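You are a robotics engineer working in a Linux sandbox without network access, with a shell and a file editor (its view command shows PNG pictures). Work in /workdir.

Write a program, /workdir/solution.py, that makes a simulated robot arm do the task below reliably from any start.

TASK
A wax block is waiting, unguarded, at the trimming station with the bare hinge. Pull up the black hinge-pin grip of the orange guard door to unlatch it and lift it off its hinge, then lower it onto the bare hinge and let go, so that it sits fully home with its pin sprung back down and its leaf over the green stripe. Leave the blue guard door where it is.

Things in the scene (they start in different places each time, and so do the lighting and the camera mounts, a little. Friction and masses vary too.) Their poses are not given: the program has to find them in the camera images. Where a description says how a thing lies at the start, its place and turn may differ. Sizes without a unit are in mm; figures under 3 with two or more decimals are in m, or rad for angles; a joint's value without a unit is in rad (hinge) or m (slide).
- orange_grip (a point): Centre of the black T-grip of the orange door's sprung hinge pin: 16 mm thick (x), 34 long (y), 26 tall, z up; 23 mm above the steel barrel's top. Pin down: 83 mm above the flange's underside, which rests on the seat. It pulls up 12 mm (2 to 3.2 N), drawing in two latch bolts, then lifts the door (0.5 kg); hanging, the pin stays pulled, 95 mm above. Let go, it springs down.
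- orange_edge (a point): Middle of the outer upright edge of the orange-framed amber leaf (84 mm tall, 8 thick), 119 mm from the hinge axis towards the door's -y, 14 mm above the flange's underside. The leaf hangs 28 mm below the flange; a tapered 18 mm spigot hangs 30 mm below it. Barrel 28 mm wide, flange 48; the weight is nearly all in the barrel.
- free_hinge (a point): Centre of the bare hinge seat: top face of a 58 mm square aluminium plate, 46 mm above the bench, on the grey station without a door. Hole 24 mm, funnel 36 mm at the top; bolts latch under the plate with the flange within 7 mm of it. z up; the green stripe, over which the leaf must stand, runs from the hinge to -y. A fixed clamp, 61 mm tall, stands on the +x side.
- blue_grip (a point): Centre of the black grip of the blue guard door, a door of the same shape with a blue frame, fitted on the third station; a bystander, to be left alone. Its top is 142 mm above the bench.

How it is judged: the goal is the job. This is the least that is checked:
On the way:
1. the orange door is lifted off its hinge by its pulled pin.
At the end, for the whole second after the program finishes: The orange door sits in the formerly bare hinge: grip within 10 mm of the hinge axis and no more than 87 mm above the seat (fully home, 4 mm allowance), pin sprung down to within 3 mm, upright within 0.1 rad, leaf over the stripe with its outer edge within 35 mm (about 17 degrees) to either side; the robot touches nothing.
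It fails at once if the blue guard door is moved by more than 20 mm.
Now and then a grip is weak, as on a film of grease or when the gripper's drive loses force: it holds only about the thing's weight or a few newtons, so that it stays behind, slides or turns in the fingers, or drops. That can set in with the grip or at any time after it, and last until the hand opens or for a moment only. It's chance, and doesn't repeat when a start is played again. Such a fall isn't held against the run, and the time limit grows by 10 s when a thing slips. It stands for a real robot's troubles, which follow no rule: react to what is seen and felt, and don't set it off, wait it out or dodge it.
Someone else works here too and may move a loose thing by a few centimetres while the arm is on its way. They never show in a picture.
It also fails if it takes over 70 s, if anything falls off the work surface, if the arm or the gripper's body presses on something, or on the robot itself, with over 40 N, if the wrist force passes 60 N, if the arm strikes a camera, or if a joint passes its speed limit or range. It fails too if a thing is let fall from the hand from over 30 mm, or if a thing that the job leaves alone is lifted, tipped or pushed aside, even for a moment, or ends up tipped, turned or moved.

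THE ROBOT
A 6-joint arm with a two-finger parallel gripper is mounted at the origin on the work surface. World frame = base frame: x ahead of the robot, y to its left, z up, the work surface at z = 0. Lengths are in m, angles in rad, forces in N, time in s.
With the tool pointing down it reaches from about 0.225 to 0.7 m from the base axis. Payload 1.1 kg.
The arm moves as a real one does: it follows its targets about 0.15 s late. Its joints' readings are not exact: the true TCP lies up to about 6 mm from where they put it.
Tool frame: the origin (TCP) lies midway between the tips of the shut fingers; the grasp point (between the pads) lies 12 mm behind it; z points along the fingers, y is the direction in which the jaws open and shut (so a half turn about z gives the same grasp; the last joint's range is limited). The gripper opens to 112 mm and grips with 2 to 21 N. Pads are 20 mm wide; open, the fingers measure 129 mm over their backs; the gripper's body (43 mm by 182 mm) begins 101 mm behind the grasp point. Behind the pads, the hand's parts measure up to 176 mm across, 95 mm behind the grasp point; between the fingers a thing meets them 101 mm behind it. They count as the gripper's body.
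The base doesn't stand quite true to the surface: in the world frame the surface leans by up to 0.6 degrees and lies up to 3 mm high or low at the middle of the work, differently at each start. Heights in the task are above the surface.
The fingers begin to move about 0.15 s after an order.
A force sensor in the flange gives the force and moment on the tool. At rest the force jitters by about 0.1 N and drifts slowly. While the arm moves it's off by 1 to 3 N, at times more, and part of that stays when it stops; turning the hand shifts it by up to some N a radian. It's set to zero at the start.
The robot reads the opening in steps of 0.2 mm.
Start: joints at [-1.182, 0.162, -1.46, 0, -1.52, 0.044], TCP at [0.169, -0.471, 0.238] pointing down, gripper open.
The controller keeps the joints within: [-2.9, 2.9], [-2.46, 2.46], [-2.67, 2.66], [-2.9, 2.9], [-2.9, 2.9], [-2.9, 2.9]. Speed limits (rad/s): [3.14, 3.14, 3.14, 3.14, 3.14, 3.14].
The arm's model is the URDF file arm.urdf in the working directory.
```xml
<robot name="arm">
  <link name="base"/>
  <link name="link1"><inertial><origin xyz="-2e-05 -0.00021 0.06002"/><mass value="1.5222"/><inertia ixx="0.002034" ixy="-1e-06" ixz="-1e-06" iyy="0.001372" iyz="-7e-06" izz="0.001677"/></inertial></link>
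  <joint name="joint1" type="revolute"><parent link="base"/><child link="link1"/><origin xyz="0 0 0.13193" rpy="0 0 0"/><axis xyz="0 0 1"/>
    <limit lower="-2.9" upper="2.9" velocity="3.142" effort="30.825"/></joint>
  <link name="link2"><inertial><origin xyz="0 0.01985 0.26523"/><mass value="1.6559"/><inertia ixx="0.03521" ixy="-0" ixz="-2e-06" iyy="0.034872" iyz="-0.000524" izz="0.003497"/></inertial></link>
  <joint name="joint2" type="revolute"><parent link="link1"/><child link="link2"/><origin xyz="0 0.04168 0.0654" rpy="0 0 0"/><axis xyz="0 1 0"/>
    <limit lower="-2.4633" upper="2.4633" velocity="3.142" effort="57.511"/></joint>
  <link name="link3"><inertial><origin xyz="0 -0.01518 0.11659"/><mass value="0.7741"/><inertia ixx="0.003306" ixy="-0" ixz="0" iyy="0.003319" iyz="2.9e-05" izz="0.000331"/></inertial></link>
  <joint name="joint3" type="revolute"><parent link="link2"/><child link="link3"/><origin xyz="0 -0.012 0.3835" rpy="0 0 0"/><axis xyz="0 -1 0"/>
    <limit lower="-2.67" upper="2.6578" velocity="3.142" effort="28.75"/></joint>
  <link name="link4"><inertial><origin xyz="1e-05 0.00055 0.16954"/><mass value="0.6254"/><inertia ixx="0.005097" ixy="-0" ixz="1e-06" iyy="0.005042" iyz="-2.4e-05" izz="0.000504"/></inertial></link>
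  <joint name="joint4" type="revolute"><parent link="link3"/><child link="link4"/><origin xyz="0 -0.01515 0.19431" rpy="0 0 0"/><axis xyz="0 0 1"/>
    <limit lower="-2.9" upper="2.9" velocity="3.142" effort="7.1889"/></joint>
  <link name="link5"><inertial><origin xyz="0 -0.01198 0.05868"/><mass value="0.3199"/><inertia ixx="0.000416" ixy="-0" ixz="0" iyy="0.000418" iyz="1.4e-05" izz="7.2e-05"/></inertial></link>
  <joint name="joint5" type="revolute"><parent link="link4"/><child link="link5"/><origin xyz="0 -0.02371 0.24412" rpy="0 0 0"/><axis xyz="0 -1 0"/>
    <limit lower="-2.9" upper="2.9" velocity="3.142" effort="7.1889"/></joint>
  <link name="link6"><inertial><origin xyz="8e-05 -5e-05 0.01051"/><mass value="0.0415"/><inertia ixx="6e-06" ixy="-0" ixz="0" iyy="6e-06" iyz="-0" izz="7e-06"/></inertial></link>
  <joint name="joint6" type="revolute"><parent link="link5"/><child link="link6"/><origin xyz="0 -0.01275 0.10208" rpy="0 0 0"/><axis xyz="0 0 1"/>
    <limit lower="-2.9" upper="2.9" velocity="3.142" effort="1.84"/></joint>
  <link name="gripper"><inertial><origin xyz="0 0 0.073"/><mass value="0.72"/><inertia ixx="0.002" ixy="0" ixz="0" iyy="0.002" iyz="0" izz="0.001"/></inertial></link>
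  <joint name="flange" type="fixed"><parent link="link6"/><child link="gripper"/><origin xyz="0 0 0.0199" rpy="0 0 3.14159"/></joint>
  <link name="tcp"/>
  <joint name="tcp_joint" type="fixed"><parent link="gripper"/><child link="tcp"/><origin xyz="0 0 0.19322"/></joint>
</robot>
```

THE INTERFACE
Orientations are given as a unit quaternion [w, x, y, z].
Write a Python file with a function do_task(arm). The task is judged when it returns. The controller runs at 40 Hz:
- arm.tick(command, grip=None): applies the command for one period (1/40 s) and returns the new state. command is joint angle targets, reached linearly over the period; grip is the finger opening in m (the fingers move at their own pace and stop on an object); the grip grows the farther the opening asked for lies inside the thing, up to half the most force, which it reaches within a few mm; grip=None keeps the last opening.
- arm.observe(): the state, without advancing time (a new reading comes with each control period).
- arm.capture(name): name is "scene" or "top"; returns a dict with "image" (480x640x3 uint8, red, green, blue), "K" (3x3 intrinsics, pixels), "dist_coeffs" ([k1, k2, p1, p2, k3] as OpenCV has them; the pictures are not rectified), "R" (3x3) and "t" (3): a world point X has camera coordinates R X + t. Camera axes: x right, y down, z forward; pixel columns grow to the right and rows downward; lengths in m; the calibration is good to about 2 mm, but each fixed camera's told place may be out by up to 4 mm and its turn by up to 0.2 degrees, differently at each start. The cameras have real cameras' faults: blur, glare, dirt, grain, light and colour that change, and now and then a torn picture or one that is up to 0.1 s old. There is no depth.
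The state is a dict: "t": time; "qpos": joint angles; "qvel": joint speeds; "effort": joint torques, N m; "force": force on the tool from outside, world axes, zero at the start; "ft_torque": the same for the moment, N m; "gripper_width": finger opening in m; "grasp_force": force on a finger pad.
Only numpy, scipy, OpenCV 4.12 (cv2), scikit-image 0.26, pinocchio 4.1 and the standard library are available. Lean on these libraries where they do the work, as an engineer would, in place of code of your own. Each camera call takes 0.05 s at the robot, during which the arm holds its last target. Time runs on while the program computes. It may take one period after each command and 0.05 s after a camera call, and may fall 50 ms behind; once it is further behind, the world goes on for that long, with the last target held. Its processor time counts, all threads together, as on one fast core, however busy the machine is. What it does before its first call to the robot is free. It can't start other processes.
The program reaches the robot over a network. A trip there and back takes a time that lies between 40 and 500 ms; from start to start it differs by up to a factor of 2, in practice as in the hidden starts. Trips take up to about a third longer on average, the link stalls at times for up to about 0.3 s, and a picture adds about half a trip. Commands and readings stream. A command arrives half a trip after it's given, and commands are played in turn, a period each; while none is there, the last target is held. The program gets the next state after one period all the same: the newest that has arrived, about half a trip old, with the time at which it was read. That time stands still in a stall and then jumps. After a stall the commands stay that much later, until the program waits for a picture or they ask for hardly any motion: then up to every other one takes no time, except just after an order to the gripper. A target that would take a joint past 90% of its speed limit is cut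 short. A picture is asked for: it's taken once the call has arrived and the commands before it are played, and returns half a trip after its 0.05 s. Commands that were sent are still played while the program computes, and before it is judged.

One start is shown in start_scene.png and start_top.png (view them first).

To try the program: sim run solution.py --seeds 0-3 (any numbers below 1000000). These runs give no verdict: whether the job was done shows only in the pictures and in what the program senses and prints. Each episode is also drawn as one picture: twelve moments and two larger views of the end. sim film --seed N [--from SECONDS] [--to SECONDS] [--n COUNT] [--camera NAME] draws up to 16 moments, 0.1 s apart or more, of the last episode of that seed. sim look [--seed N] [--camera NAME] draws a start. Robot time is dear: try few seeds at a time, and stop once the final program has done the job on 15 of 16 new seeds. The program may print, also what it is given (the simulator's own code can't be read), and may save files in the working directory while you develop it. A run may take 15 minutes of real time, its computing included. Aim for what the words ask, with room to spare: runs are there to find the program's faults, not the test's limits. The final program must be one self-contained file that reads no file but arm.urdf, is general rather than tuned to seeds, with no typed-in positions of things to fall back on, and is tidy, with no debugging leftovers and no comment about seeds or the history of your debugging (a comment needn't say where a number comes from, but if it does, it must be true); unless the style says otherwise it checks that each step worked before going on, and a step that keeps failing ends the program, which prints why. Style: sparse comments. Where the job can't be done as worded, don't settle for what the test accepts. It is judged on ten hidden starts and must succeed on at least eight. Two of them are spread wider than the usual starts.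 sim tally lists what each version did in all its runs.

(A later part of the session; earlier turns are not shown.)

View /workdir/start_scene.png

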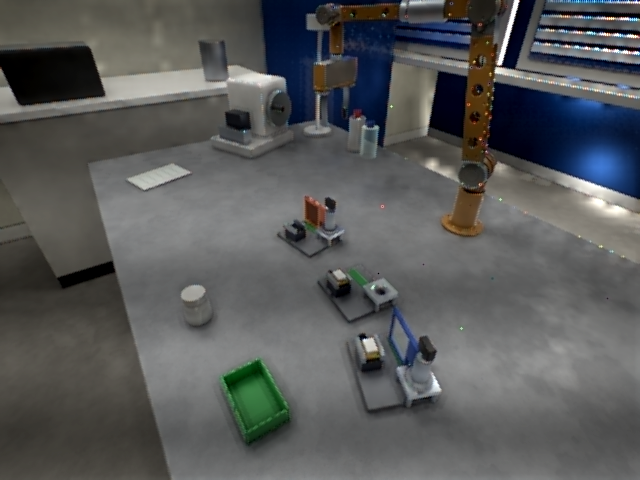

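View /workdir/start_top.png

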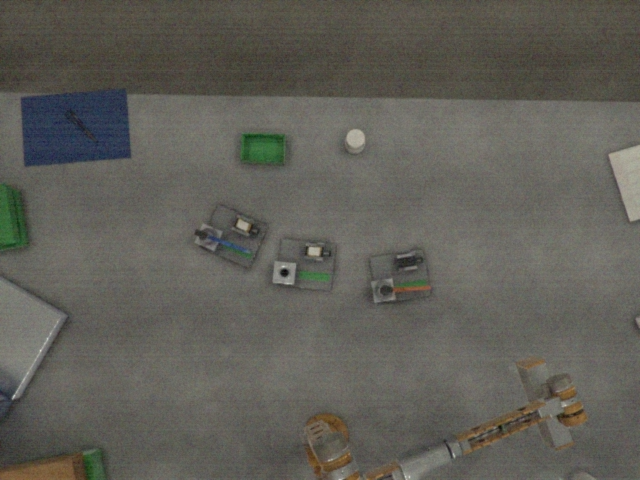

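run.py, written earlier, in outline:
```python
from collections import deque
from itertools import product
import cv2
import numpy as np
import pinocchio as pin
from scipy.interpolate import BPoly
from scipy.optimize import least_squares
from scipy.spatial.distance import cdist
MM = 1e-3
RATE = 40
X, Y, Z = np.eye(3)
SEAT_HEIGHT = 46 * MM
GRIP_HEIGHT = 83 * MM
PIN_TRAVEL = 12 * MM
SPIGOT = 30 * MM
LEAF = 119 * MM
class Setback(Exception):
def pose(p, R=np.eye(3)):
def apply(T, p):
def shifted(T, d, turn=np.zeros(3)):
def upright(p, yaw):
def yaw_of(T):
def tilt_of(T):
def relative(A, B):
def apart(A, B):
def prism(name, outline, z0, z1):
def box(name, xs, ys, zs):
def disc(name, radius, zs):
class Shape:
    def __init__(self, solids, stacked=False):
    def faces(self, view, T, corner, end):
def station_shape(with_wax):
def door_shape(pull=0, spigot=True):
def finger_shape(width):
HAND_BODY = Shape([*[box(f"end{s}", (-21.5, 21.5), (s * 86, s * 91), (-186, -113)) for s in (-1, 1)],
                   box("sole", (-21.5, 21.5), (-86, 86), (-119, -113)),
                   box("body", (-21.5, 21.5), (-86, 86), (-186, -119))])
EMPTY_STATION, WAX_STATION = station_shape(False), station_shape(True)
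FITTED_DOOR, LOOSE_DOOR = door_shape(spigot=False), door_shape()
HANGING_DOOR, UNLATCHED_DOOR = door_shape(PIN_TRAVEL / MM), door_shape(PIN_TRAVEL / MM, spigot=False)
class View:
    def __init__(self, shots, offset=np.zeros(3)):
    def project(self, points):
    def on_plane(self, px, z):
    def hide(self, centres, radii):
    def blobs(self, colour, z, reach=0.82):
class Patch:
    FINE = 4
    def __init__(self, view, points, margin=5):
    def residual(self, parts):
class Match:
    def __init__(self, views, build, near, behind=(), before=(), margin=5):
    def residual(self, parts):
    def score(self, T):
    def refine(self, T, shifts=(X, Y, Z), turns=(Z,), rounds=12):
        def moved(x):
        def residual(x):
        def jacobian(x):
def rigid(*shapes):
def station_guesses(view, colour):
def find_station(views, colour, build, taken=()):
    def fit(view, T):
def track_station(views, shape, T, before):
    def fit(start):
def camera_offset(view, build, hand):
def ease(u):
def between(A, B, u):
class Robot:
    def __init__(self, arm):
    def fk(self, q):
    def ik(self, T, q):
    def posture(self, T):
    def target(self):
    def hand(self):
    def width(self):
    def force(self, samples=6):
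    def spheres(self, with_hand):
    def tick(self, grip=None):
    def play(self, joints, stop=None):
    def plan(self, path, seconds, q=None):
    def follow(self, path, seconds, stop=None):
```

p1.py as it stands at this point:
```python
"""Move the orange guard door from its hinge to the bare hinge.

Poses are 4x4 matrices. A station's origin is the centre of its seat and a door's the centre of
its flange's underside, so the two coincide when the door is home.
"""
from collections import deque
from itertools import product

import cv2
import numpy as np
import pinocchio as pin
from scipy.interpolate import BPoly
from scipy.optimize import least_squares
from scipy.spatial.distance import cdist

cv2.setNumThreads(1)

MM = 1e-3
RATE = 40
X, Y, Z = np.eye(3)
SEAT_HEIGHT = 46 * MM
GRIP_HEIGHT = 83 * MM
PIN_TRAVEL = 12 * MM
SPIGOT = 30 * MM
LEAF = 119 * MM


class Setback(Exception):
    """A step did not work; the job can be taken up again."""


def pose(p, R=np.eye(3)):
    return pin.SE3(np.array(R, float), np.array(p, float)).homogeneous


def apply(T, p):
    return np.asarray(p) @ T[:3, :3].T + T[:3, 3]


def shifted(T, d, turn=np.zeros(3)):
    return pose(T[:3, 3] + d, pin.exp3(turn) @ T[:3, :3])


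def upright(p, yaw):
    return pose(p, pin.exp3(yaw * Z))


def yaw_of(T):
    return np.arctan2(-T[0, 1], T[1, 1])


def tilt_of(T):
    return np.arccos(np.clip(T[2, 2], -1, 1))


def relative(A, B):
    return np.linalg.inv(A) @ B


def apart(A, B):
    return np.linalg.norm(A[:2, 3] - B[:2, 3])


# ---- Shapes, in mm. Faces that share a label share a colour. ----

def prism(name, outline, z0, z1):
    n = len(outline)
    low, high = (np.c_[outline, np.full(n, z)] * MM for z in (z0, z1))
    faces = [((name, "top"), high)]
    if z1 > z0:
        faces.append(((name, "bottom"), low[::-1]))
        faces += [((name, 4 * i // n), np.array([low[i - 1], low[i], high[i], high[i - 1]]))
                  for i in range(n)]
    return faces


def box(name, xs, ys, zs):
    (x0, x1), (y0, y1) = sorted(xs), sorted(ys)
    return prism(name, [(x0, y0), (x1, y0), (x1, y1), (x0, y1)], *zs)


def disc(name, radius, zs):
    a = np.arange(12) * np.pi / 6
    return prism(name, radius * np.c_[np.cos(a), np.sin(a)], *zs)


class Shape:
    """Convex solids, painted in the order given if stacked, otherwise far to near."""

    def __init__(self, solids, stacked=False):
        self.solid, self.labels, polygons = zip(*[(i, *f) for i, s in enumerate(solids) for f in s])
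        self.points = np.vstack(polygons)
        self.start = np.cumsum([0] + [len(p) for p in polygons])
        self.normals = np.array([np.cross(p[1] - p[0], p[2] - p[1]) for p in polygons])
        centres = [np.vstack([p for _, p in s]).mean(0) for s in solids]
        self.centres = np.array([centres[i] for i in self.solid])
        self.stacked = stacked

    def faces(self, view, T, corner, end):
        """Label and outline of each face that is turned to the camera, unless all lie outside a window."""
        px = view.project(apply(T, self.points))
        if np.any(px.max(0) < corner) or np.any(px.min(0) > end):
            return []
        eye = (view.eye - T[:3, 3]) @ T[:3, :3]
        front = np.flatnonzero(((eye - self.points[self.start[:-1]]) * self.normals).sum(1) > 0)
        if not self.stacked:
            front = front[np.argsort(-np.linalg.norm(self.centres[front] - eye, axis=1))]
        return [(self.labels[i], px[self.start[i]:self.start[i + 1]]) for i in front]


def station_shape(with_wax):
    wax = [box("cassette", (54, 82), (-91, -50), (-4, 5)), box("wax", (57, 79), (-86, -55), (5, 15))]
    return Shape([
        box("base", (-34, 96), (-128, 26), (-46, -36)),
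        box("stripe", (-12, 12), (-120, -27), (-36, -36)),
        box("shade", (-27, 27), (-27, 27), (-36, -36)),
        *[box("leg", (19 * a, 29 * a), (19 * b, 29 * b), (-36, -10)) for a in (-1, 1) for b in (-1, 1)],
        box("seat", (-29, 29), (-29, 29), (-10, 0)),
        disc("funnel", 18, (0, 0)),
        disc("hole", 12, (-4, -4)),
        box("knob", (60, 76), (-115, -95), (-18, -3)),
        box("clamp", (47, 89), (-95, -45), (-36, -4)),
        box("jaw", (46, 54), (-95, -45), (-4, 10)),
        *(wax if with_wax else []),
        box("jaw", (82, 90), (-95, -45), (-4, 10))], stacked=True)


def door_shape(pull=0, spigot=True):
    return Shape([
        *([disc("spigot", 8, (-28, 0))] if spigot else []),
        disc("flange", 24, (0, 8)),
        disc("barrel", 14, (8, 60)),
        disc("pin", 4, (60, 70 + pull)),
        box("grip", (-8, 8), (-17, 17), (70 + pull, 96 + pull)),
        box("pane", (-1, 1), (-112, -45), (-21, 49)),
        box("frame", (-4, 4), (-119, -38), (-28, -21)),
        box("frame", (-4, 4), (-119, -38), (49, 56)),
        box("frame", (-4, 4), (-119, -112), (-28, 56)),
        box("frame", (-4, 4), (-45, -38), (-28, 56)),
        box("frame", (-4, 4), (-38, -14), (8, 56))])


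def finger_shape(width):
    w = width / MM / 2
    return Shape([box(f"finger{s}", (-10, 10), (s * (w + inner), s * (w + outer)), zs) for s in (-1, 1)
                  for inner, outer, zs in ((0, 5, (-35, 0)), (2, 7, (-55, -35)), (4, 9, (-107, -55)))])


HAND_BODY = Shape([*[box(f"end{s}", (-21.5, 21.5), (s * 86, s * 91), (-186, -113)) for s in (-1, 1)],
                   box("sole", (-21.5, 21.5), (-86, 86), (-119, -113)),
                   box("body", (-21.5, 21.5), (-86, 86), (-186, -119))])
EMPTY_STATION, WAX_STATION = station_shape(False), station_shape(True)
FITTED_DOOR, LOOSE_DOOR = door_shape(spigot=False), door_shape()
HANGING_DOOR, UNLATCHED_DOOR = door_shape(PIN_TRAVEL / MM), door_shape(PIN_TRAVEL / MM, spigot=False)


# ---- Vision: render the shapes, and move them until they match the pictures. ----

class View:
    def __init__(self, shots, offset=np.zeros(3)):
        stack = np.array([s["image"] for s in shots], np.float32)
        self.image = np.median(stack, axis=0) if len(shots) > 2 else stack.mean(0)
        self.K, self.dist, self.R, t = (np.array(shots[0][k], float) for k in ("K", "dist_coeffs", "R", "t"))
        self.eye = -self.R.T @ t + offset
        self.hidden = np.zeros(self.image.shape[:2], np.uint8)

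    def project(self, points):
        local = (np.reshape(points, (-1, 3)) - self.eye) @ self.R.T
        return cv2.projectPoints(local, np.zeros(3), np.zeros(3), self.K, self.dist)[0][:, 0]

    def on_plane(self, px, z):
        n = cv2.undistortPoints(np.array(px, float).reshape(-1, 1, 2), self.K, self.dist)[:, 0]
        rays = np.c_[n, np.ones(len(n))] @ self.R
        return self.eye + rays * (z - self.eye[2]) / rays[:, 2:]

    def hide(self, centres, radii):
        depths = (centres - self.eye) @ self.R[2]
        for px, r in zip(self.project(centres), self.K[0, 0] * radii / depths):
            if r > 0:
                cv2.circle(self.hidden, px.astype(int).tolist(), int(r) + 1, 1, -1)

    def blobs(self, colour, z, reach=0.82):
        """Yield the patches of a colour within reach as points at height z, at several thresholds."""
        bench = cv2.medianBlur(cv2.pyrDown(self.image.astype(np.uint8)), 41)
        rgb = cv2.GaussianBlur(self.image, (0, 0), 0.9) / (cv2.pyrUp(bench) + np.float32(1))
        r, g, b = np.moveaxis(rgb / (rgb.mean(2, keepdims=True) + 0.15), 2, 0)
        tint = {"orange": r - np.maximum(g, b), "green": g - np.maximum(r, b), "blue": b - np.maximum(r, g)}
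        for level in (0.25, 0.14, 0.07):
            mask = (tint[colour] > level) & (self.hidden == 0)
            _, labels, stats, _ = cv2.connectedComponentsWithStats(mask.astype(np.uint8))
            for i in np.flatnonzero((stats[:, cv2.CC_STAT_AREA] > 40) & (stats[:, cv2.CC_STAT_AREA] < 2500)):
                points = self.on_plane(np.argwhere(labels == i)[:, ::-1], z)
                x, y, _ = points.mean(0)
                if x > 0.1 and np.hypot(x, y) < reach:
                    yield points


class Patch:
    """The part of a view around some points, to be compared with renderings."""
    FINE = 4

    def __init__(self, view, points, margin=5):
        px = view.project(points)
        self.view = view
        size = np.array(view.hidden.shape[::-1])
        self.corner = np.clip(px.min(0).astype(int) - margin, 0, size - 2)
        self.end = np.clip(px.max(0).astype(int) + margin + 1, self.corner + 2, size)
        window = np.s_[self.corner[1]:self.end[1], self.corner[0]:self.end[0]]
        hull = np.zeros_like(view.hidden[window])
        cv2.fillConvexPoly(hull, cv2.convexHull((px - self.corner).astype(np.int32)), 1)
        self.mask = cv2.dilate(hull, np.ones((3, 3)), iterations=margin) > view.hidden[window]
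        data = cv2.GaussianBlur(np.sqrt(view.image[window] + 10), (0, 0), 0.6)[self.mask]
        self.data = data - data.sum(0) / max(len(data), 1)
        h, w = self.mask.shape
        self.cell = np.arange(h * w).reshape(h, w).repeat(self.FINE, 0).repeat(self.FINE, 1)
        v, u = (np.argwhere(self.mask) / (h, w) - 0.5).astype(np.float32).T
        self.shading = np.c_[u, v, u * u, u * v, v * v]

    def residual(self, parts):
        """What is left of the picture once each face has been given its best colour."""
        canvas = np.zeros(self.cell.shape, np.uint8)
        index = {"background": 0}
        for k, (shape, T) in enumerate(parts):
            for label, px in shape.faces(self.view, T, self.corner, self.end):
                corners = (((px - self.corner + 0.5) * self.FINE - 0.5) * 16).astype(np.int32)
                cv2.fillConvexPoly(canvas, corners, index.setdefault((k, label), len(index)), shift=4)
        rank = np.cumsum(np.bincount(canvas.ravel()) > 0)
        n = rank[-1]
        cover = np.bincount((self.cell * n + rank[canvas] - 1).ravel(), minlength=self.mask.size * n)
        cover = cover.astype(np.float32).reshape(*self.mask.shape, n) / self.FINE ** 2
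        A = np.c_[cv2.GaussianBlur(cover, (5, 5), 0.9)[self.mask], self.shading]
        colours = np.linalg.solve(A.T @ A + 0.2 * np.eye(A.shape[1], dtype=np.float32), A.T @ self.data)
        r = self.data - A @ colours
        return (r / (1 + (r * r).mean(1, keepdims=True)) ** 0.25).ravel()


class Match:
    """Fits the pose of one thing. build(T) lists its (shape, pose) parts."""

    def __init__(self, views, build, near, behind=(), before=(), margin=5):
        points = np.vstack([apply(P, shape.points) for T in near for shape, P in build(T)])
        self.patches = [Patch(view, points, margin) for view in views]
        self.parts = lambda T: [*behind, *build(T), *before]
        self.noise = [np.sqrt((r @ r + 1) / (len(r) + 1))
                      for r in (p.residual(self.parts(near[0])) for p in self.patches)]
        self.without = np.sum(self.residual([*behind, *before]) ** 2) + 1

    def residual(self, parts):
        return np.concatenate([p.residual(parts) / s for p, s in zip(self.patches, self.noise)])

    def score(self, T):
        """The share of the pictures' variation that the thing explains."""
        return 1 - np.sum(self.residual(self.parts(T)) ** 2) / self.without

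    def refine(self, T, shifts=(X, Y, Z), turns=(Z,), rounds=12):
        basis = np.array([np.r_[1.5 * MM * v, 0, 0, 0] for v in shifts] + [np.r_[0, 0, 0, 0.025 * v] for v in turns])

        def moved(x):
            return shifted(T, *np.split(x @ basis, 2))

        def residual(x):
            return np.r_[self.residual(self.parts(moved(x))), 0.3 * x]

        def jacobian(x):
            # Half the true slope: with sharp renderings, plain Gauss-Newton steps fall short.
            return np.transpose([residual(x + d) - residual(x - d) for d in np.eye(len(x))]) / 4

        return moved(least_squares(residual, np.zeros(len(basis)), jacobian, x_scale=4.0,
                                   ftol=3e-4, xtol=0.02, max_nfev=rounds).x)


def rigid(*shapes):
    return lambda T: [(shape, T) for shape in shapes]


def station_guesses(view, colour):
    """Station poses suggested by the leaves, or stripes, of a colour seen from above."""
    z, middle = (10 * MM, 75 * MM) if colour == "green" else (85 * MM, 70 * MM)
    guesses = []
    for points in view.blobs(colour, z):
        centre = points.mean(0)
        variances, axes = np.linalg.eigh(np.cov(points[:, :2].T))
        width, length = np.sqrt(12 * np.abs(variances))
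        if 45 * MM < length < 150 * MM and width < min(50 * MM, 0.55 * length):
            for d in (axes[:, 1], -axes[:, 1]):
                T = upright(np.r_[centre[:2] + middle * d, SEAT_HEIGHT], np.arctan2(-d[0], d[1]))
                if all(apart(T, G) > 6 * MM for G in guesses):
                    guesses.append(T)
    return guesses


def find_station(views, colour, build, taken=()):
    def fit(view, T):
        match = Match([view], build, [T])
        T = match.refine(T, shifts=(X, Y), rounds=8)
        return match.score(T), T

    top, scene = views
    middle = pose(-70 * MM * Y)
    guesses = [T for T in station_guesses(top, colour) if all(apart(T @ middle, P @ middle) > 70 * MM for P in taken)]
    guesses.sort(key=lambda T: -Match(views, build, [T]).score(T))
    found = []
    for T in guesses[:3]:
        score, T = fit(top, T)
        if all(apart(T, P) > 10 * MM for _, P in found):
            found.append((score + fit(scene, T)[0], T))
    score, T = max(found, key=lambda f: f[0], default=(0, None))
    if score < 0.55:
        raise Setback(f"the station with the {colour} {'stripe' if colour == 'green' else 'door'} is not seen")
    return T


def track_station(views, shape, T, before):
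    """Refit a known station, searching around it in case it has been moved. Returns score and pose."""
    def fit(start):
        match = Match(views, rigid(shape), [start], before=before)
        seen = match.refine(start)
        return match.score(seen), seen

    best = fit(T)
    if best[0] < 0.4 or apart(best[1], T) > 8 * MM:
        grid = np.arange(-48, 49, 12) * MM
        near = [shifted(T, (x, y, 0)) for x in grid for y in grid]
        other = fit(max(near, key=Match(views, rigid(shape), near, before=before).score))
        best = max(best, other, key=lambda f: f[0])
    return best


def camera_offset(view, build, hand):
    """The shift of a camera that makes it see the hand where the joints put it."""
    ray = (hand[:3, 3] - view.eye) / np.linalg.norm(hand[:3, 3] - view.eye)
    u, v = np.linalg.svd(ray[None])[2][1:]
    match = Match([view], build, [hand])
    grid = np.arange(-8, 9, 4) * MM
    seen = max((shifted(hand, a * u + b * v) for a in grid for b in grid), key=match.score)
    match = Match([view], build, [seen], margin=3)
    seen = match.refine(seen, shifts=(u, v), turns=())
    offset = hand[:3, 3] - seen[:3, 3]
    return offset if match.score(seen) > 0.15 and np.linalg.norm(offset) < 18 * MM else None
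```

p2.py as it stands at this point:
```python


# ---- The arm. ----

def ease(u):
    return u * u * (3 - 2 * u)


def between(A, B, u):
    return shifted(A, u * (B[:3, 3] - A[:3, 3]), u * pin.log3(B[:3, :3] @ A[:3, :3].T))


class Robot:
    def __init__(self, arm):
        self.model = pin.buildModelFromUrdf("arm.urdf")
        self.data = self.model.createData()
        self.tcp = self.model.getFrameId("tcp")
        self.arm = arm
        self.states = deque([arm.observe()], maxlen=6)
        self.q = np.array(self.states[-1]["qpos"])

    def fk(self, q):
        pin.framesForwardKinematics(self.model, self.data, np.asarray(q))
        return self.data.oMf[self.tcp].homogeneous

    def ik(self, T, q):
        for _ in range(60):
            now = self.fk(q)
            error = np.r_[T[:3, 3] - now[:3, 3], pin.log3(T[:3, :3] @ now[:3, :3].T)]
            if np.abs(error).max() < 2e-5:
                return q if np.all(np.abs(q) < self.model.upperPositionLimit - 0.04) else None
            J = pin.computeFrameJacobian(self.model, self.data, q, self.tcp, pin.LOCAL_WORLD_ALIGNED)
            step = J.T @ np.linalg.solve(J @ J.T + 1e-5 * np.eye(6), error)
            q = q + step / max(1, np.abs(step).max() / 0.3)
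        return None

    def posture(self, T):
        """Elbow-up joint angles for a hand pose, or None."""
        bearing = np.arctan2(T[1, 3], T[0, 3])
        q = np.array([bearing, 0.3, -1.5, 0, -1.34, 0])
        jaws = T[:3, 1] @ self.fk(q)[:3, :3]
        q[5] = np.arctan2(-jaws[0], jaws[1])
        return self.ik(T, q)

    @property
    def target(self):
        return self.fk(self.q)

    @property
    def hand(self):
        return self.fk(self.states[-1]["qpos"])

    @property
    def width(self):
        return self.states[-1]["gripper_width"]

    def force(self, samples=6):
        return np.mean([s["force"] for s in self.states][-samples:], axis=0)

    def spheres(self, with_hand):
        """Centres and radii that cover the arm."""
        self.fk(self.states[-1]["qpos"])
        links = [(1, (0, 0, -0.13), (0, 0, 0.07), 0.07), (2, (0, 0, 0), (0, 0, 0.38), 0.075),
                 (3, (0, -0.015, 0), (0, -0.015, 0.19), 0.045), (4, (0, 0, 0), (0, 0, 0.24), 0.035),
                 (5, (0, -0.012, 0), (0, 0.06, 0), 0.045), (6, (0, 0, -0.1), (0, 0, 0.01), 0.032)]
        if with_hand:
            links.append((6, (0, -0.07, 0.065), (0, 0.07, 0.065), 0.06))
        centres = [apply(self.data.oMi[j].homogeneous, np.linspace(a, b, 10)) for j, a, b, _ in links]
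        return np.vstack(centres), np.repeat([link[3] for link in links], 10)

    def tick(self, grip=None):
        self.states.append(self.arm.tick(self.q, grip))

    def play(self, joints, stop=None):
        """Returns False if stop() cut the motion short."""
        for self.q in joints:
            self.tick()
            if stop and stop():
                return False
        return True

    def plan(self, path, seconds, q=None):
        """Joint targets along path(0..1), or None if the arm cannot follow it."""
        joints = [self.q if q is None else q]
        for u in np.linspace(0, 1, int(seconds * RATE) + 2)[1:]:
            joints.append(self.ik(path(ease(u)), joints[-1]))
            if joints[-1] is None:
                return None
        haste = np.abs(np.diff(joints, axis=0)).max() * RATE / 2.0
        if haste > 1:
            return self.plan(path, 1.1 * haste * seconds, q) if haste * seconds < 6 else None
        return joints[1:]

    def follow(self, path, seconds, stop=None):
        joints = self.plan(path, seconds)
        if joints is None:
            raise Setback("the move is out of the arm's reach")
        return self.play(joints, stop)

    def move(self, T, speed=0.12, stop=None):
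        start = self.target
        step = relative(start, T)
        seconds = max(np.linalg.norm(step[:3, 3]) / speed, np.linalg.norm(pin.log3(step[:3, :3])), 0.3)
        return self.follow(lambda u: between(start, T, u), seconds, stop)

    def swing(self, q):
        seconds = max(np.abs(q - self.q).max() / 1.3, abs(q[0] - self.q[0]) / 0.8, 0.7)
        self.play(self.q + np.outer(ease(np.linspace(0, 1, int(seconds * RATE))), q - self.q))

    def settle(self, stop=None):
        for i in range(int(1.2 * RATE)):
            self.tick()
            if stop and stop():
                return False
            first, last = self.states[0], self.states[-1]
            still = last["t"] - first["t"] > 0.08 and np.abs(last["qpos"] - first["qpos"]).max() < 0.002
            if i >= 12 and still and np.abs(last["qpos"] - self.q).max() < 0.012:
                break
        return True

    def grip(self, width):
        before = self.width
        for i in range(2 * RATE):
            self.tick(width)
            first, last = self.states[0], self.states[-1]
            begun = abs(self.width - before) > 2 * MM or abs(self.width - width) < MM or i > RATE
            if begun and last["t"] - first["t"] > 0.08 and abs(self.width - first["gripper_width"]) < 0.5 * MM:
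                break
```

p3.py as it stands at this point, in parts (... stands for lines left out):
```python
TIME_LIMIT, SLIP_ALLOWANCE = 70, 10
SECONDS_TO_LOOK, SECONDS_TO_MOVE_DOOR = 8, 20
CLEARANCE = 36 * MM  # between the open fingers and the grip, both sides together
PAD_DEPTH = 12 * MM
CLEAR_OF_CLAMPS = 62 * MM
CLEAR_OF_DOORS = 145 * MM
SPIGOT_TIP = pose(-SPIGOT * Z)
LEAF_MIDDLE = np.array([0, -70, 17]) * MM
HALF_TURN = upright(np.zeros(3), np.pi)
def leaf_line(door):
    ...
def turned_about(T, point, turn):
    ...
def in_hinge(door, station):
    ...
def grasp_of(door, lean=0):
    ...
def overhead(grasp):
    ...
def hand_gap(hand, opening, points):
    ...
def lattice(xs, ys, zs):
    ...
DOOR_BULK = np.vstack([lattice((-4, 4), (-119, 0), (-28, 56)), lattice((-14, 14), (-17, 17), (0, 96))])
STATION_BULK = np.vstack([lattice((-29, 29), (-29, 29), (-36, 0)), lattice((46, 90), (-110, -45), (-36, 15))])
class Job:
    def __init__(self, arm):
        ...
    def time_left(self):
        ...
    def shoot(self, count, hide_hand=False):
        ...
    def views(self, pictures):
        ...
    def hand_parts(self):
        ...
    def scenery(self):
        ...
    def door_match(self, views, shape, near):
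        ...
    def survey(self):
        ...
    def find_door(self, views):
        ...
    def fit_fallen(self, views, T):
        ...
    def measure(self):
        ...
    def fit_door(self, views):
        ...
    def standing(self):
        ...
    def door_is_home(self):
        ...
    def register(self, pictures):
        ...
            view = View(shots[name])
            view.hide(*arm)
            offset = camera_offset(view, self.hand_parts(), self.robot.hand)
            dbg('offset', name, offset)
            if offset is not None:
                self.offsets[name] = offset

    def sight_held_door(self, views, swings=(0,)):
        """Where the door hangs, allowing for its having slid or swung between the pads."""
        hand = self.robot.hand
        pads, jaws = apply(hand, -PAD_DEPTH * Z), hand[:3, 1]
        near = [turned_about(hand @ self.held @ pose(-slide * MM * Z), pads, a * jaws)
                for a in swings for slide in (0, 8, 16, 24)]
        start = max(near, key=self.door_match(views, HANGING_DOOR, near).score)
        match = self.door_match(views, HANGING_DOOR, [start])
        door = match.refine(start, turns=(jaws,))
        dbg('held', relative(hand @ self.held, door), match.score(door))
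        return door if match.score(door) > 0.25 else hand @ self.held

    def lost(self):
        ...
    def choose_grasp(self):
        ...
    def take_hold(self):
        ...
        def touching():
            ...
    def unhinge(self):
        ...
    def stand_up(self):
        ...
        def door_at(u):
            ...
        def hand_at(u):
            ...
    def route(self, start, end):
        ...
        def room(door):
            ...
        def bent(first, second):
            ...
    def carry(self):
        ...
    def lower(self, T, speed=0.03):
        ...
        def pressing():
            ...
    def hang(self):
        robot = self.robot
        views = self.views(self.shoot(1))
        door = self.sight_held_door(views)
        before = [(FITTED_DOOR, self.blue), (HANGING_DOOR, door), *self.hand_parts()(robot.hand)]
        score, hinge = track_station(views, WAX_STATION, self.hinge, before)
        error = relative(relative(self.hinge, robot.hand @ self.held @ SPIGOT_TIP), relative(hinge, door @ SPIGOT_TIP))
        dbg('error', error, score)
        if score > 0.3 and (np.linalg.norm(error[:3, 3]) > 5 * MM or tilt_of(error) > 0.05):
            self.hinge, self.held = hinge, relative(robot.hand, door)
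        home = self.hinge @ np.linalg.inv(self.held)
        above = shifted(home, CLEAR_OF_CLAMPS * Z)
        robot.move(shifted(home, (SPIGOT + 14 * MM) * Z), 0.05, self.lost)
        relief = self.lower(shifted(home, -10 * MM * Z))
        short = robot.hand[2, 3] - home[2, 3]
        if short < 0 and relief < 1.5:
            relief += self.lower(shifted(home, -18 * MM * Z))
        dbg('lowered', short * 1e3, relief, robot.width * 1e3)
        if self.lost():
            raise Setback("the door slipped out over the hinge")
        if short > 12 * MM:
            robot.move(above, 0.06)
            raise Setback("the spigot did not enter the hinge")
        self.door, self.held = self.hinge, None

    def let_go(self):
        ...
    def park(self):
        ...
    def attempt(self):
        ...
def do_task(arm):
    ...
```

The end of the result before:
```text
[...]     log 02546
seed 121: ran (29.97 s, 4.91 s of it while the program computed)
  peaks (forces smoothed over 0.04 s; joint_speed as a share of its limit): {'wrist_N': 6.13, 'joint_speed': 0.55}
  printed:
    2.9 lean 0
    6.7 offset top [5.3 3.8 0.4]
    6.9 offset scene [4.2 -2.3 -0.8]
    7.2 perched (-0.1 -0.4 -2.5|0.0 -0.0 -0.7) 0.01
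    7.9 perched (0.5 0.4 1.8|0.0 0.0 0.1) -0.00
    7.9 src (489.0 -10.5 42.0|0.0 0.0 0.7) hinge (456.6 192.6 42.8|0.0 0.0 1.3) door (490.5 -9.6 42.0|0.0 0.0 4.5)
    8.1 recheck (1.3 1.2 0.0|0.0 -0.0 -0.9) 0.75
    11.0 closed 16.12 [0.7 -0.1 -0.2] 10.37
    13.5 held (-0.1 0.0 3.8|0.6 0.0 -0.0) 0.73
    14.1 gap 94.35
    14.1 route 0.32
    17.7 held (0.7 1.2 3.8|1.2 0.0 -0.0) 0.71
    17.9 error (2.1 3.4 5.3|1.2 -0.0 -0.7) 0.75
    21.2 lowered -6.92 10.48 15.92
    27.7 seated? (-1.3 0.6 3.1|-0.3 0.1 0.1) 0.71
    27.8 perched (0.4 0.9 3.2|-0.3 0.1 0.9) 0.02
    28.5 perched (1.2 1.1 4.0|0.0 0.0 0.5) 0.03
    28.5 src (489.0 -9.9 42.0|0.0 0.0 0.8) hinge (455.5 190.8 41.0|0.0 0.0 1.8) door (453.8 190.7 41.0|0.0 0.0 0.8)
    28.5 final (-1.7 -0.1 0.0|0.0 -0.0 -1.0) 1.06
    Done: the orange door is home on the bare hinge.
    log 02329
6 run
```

```bash
cd /workdir; cat > t5.py <<'E'
import os; os.environ['OPENBLAS_NUM_THREADS']='1'
from run import *
import pickle,sys
class A:
    def observe(s): return s.s
rows=[]
for k,t,h in (('00524',20,(558,-257,45,16.6)),('02546',18,(516.6,205.2,51.6,4.7)),('01856',20.5,(526.5,372.6,45,-13.5))):
    log,pics=pickle.load(open(f'data/r{k}.pkl','rb')); row=[]
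    for n in ('top','scene'):
        p=min((p for p in pics if p[0]==n),key=lambda p:abs(p[2]['t']-t)); a=A(); a.s=p[2]; r=Robot(a)
        v=View([p[1]]); v.hide(*r.spheres(False)); c=v.project(np.array(h[:3])*MM+[0,-.04,.06])[0].astype(int)-65
        im=cv2.resize(v.image[c[1]:c[1]+130,c[0]:c[0]+130].astype(np.uint8)[...,::-1].copy(),None,fx=5,fy=5,interpolation=cv2.INTER_CUBIC)
        m=cv2.resize(v.hidden[c[1]:c[1]+130,c[0]:c[0]+130],None,fx=5,fy=5,interpolation=0)
        cv2.drawContours(im,cv2.findContours(m,0,1)[0],-1,(255,0,0)); row.append(im)
    rows.append(np.hstack(row))
cv2.imwrite('pics/a.png',np.vstack(rows))
import glob
for f in glob.glob('data/s?.pkl'):
    d=pickle.load(open(f,'rb'))
    for n in d:
        S=np.array([cv2.GaussianBlur(c['image'].mean(2),(0,0),1.2) for c in d[n]]); S/=S.mean((1,2),keepdims=True); M=np.median(S,0)
        print(f,n,np.abs(S-M).mean(2).max(1).round(3))
E
python3 t5.py
```

View /workdir/pics/a.png

```text
data/s5.pkl scene [0.036 0.038 0.054 0.039 0.051]
data/s5.pkl top [0.007 0.002 0.002 0.002 0.002]
data/s3.pkl scene [0.052 0.045 0.047 0.043 0.046]
data/s3.pkl top [0.008 0.008 0.009 0.009 0.008]
data/s1.pkl scene [0.024 0.013 0.012 0.069 0.024]
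data/s1.pkl top [0.002 0.002 0.002 0.002 0.002]
data/s0.pkl scene [0.057 0.232 0.128 0.063 0.097]
data/s0.pkl top [0.002 0.002 0.002 0.002 0.002]
data/s4.pkl scene [0.111 0.092 0.103 0.073 0.098]
data/s4.pkl top [0.059 0.039 0.039 0.067 0.072]
data/s2.pkl scene [0.004 0.076 0.003 0.096 0.004]
data/s2.pkl top [0.034 0.07  0.033 0.047 0.036]
```

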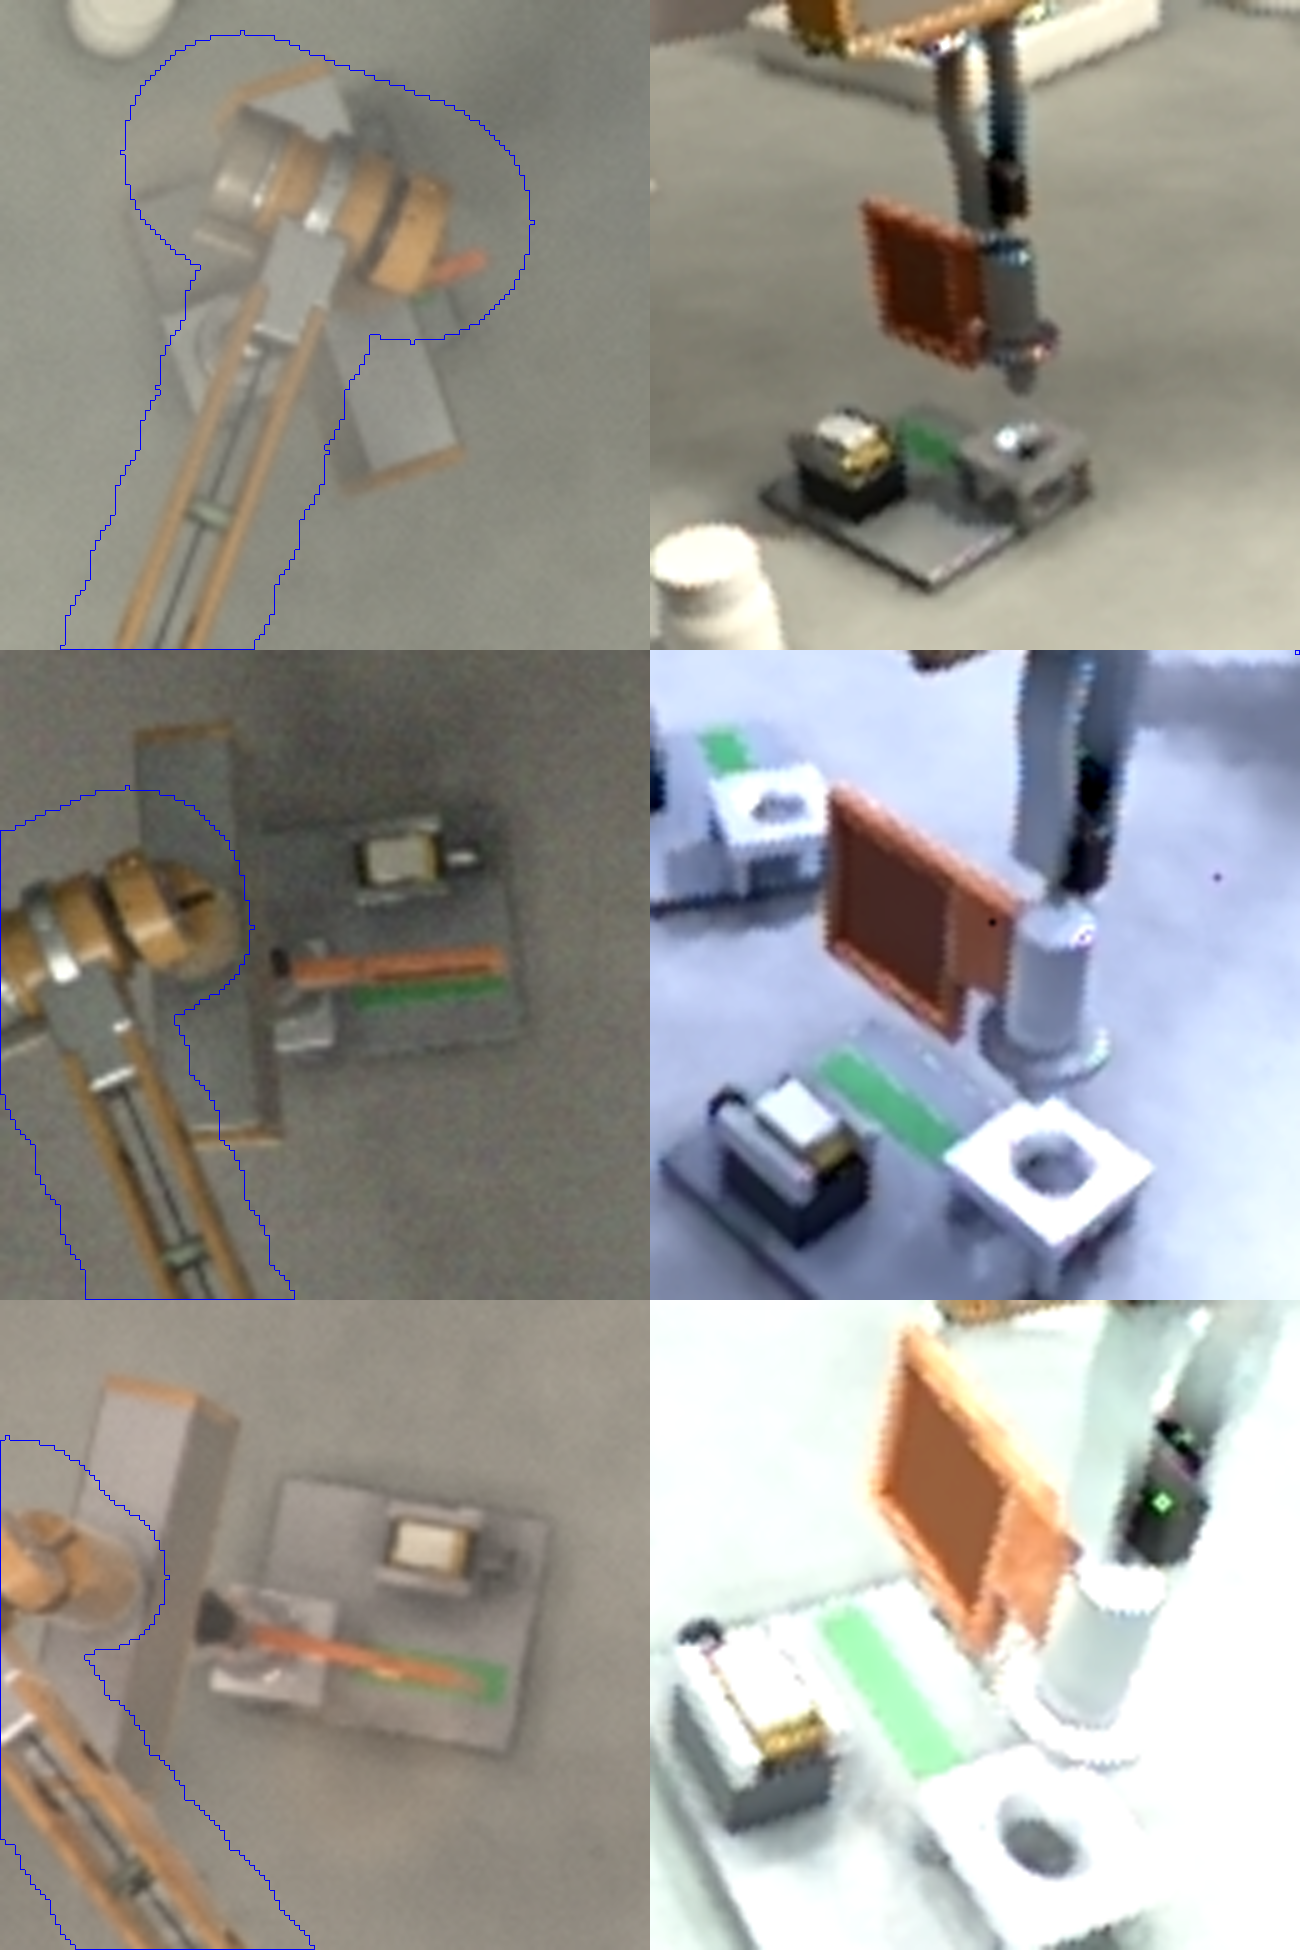

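```bash
cd /workdir; cat > ed.py <<'E'
def rep(s,a,b):
    assert s.count(a)==1,a
    return s.replace(a,b)
def sec(s,a,b,new):
    i=s.index(a); j=s.index(b,i) if b else len(s)
    return s[:i]+new+s[j:]
E
python3 - <<'E'
from ed import *
s=open('p1.py').read()
s=rep(s,'turns=(Z,), rounds=12):','turns=(Z,), pivot=np.zeros(3), rounds=12):')
s=rep(s,'return shifted(T, *np.split(x @ basis, 2))','return shifted(T @ pose(pivot), *np.split(x @ basis, 2)) @ pose(-pivot)')
s=rep(s,'def track_station(views, shape, T, before):','def track_station(views, shape, T, before, shifts=(X, Y, Z)):')
s=rep(s,'seen = match.refine(start)','seen = match.refine(start, shifts)')
open('p1.py','w').write(s)
s=open('p2.py').read()
s=rep(s,'0.24), 0.035)','0.24), 0.026)'); s=rep(s,'(5, (0, -0.012, 0), (0, 0.06, 0), 0.045)','(5, (0, -0.005, 0), (0, 0.055, 0), 0.032)'); s=rep(s,'0.01), 0.032)]','0.01), 0.028)]')
open('p2.py','w').write(s)
s=open('p3.py').read()
s=sec(s,'        hand = self.robot.hand\n        pads, jaws','    def lost','''        expected, jaws = self.robot.hand @ self.held, self.robot.hand[:3, 1]
        grip = (GRIP_HEIGHT + PIN_TRAVEL) * Z
        near = [turned_about(expected, apply(expected, grip), a * jaws) @ pose(-slide * MM * Z)
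                for a in swings for slide in (0, 8, 16, 24)]
        start = max(near, key=self.door_match(views, HANGING_DOOR, near).score)
        match = self.door_match(views, HANGING_DOOR, [start])
        door = match.refine(start, shifts=(start[:3, 2],), turns=(jaws,), pivot=grip)
        dbg('held', relative(expected, door), match.score(door))
        return door if match.score(door) > 0.25 else expected

''')
s=sec(s,'        score, hinge = track_station','        home = self.hinge @','''        score, hinge = track_station(views, WAX_STATION, self.hinge, before, shifts=(X, Y))
        slip = relative(robot.hand @ self.held, door)
        dbg('hinge', relative(self.hinge, hinge), score)
        # The arm spoils the view here, so only changes too large to leave to the funnel are followed.
        if score > 0.35 and apart(hinge, self.hinge) > 8 * MM:
            self.hinge = hinge
        if slip[2, 3] < -5 * MM or tilt_of(slip) > 0.05:
            self.held = relative(robot.hand, door)
''')
s=rep(s,'swings=(0,)','swings=(0, -0.15, 0.15)')
open('p3.py','w').write(s)
E
cat p1.py p2.py p3.py dev.py > run.py
cat > t6.py <<'E'
import os; os.environ['OPENBLAS_NUM_THREADS']='1'
from run import *
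import pickle,sys
class A:
    def observe(s): return s.s
    def capture(s,n):
        p=s.p.pop(0); assert p[0]==n; s.s=p[2]; s.j.robot.states.append(p[2]); return p[1]
def ov(v,parts,c,R=60,k=4):
    c=v.project(c)[0].astype(int)-R; im=cv2.getRectSubPix(v.image.astype(np.uint8),(2*R,2*R),(c+R-.5).tolist())
    im=cv2.resize(im[...,::-1].copy(),None,fx=k,fy=k,interpolation=cv2.INTER_CUBIC)
    for sh,T in parts:
        for l,px in sh.faces(v,T,(0,0),(640,480)):
            if l[0] in('seat','grip','body','base','jaw','pane') or 'finger' in l[0]: cv2.polylines(im,[((px-c+.5)*k).astype(np.int32)],True,(0,255,0))
    return im
rows=[]
for k in sys.argv[1:]:
    print(k); log,pics=pickle.load(open(f'data/r{k}.pkl','rb')); a=A(); a.p=pics; a.s=pics[0][2]; j=a.j=Job(a)
    j.survey(); P=j.shoot(2); j.register(P); j.measure(); H=j.robot.hand
    rows.append(np.hstack([ov(v,j.hand_parts()(H),apply(H,-.1*Z)) for v in j.views(P)]+[ov(v,[(EMPTY_STATION,j.source),(FITTED_DOOR,j.door)],apply(j.source,[.02,-.04,.02]),40,6) for v in j.views(j.overview)]))
cv2.imwrite('pics/a.png',np.vstack(rows))
E
python3 t6.py 00524 02546 01856 02329
```

View /workdir/pics/a.png

```text
00524
0.0 offset top [3.4 -1.6 0.2]
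0.0 offset scene [2.5 -1.5 -0.6]
0.0 perched (0.1 0.3 0.3|0.0 0.0 0.0) 0.00
0.0 perched (0.7 0.3 2.9|0.0 0.0 0.0) 0.02
0.0 src (529.5 110.6 43.2|0.0 0.0 22.1) hinge (558.1 -255.9 45.4|0.0 0.0 16.4) door (528.8 114.2 43.2|0.0 0.0 28.9)
02546
0.0 offset top [0.8 8.4 -0.3]
0.0 offset scene [1.2 -3.6 4.3]
0.0 perched (0.6 4.2 4.3|0.0 -0.0 -0.3) 0.02
0.0 perched (-0.7 -3.9 -6.2|0.0 0.0 0.1) 0.03
0.0 src (460.9 -51.8 55.4|0.0 -0.0 -21.7) hinge (514.5 205.0 50.9|0.0 0.0 4.7) door (465.2 -48.5 55.4|0.0 -0.0 -28.1)
01856
0.0 offset top [1.5 -0.5 0.2]
0.0 offset scene [2.8 -1.7 0.7]
0.0 perched (0.3 -0.0 -0.2|0.0 -0.0 -0.5) 0.00
0.0 perched (-0.0 0.7 1.2|0.0 0.0 0.6) 0.00
0.0 src (604.8 -36.7 44.8|0.0 0.0 36.3) hinge (527.4 372.2 47.0|0.0 -0.0 -13.3) door (603.4 -35.1 44.8|0.0 0.0 37.7)
02329
0.0 offset top [5.4 3.6 0.4]
0.0 offset scene [4.4 -2.6 -0.7]
0.0 perched (-0.7 -0.7 -2.9|0.0 -0.0 -0.4) 0.01
0.0 perched (-0.1 -0.0 0.9|0.0 0.0 0.4) -0.00
0.0 src (489.2 -10.5 42.0|0.0 0.0 0.7) hinge (456.6 192.4 42.8|0.0 0.0 1.4) door (490.9 -10.0 42.0|0.0 0.0 4.1)
```

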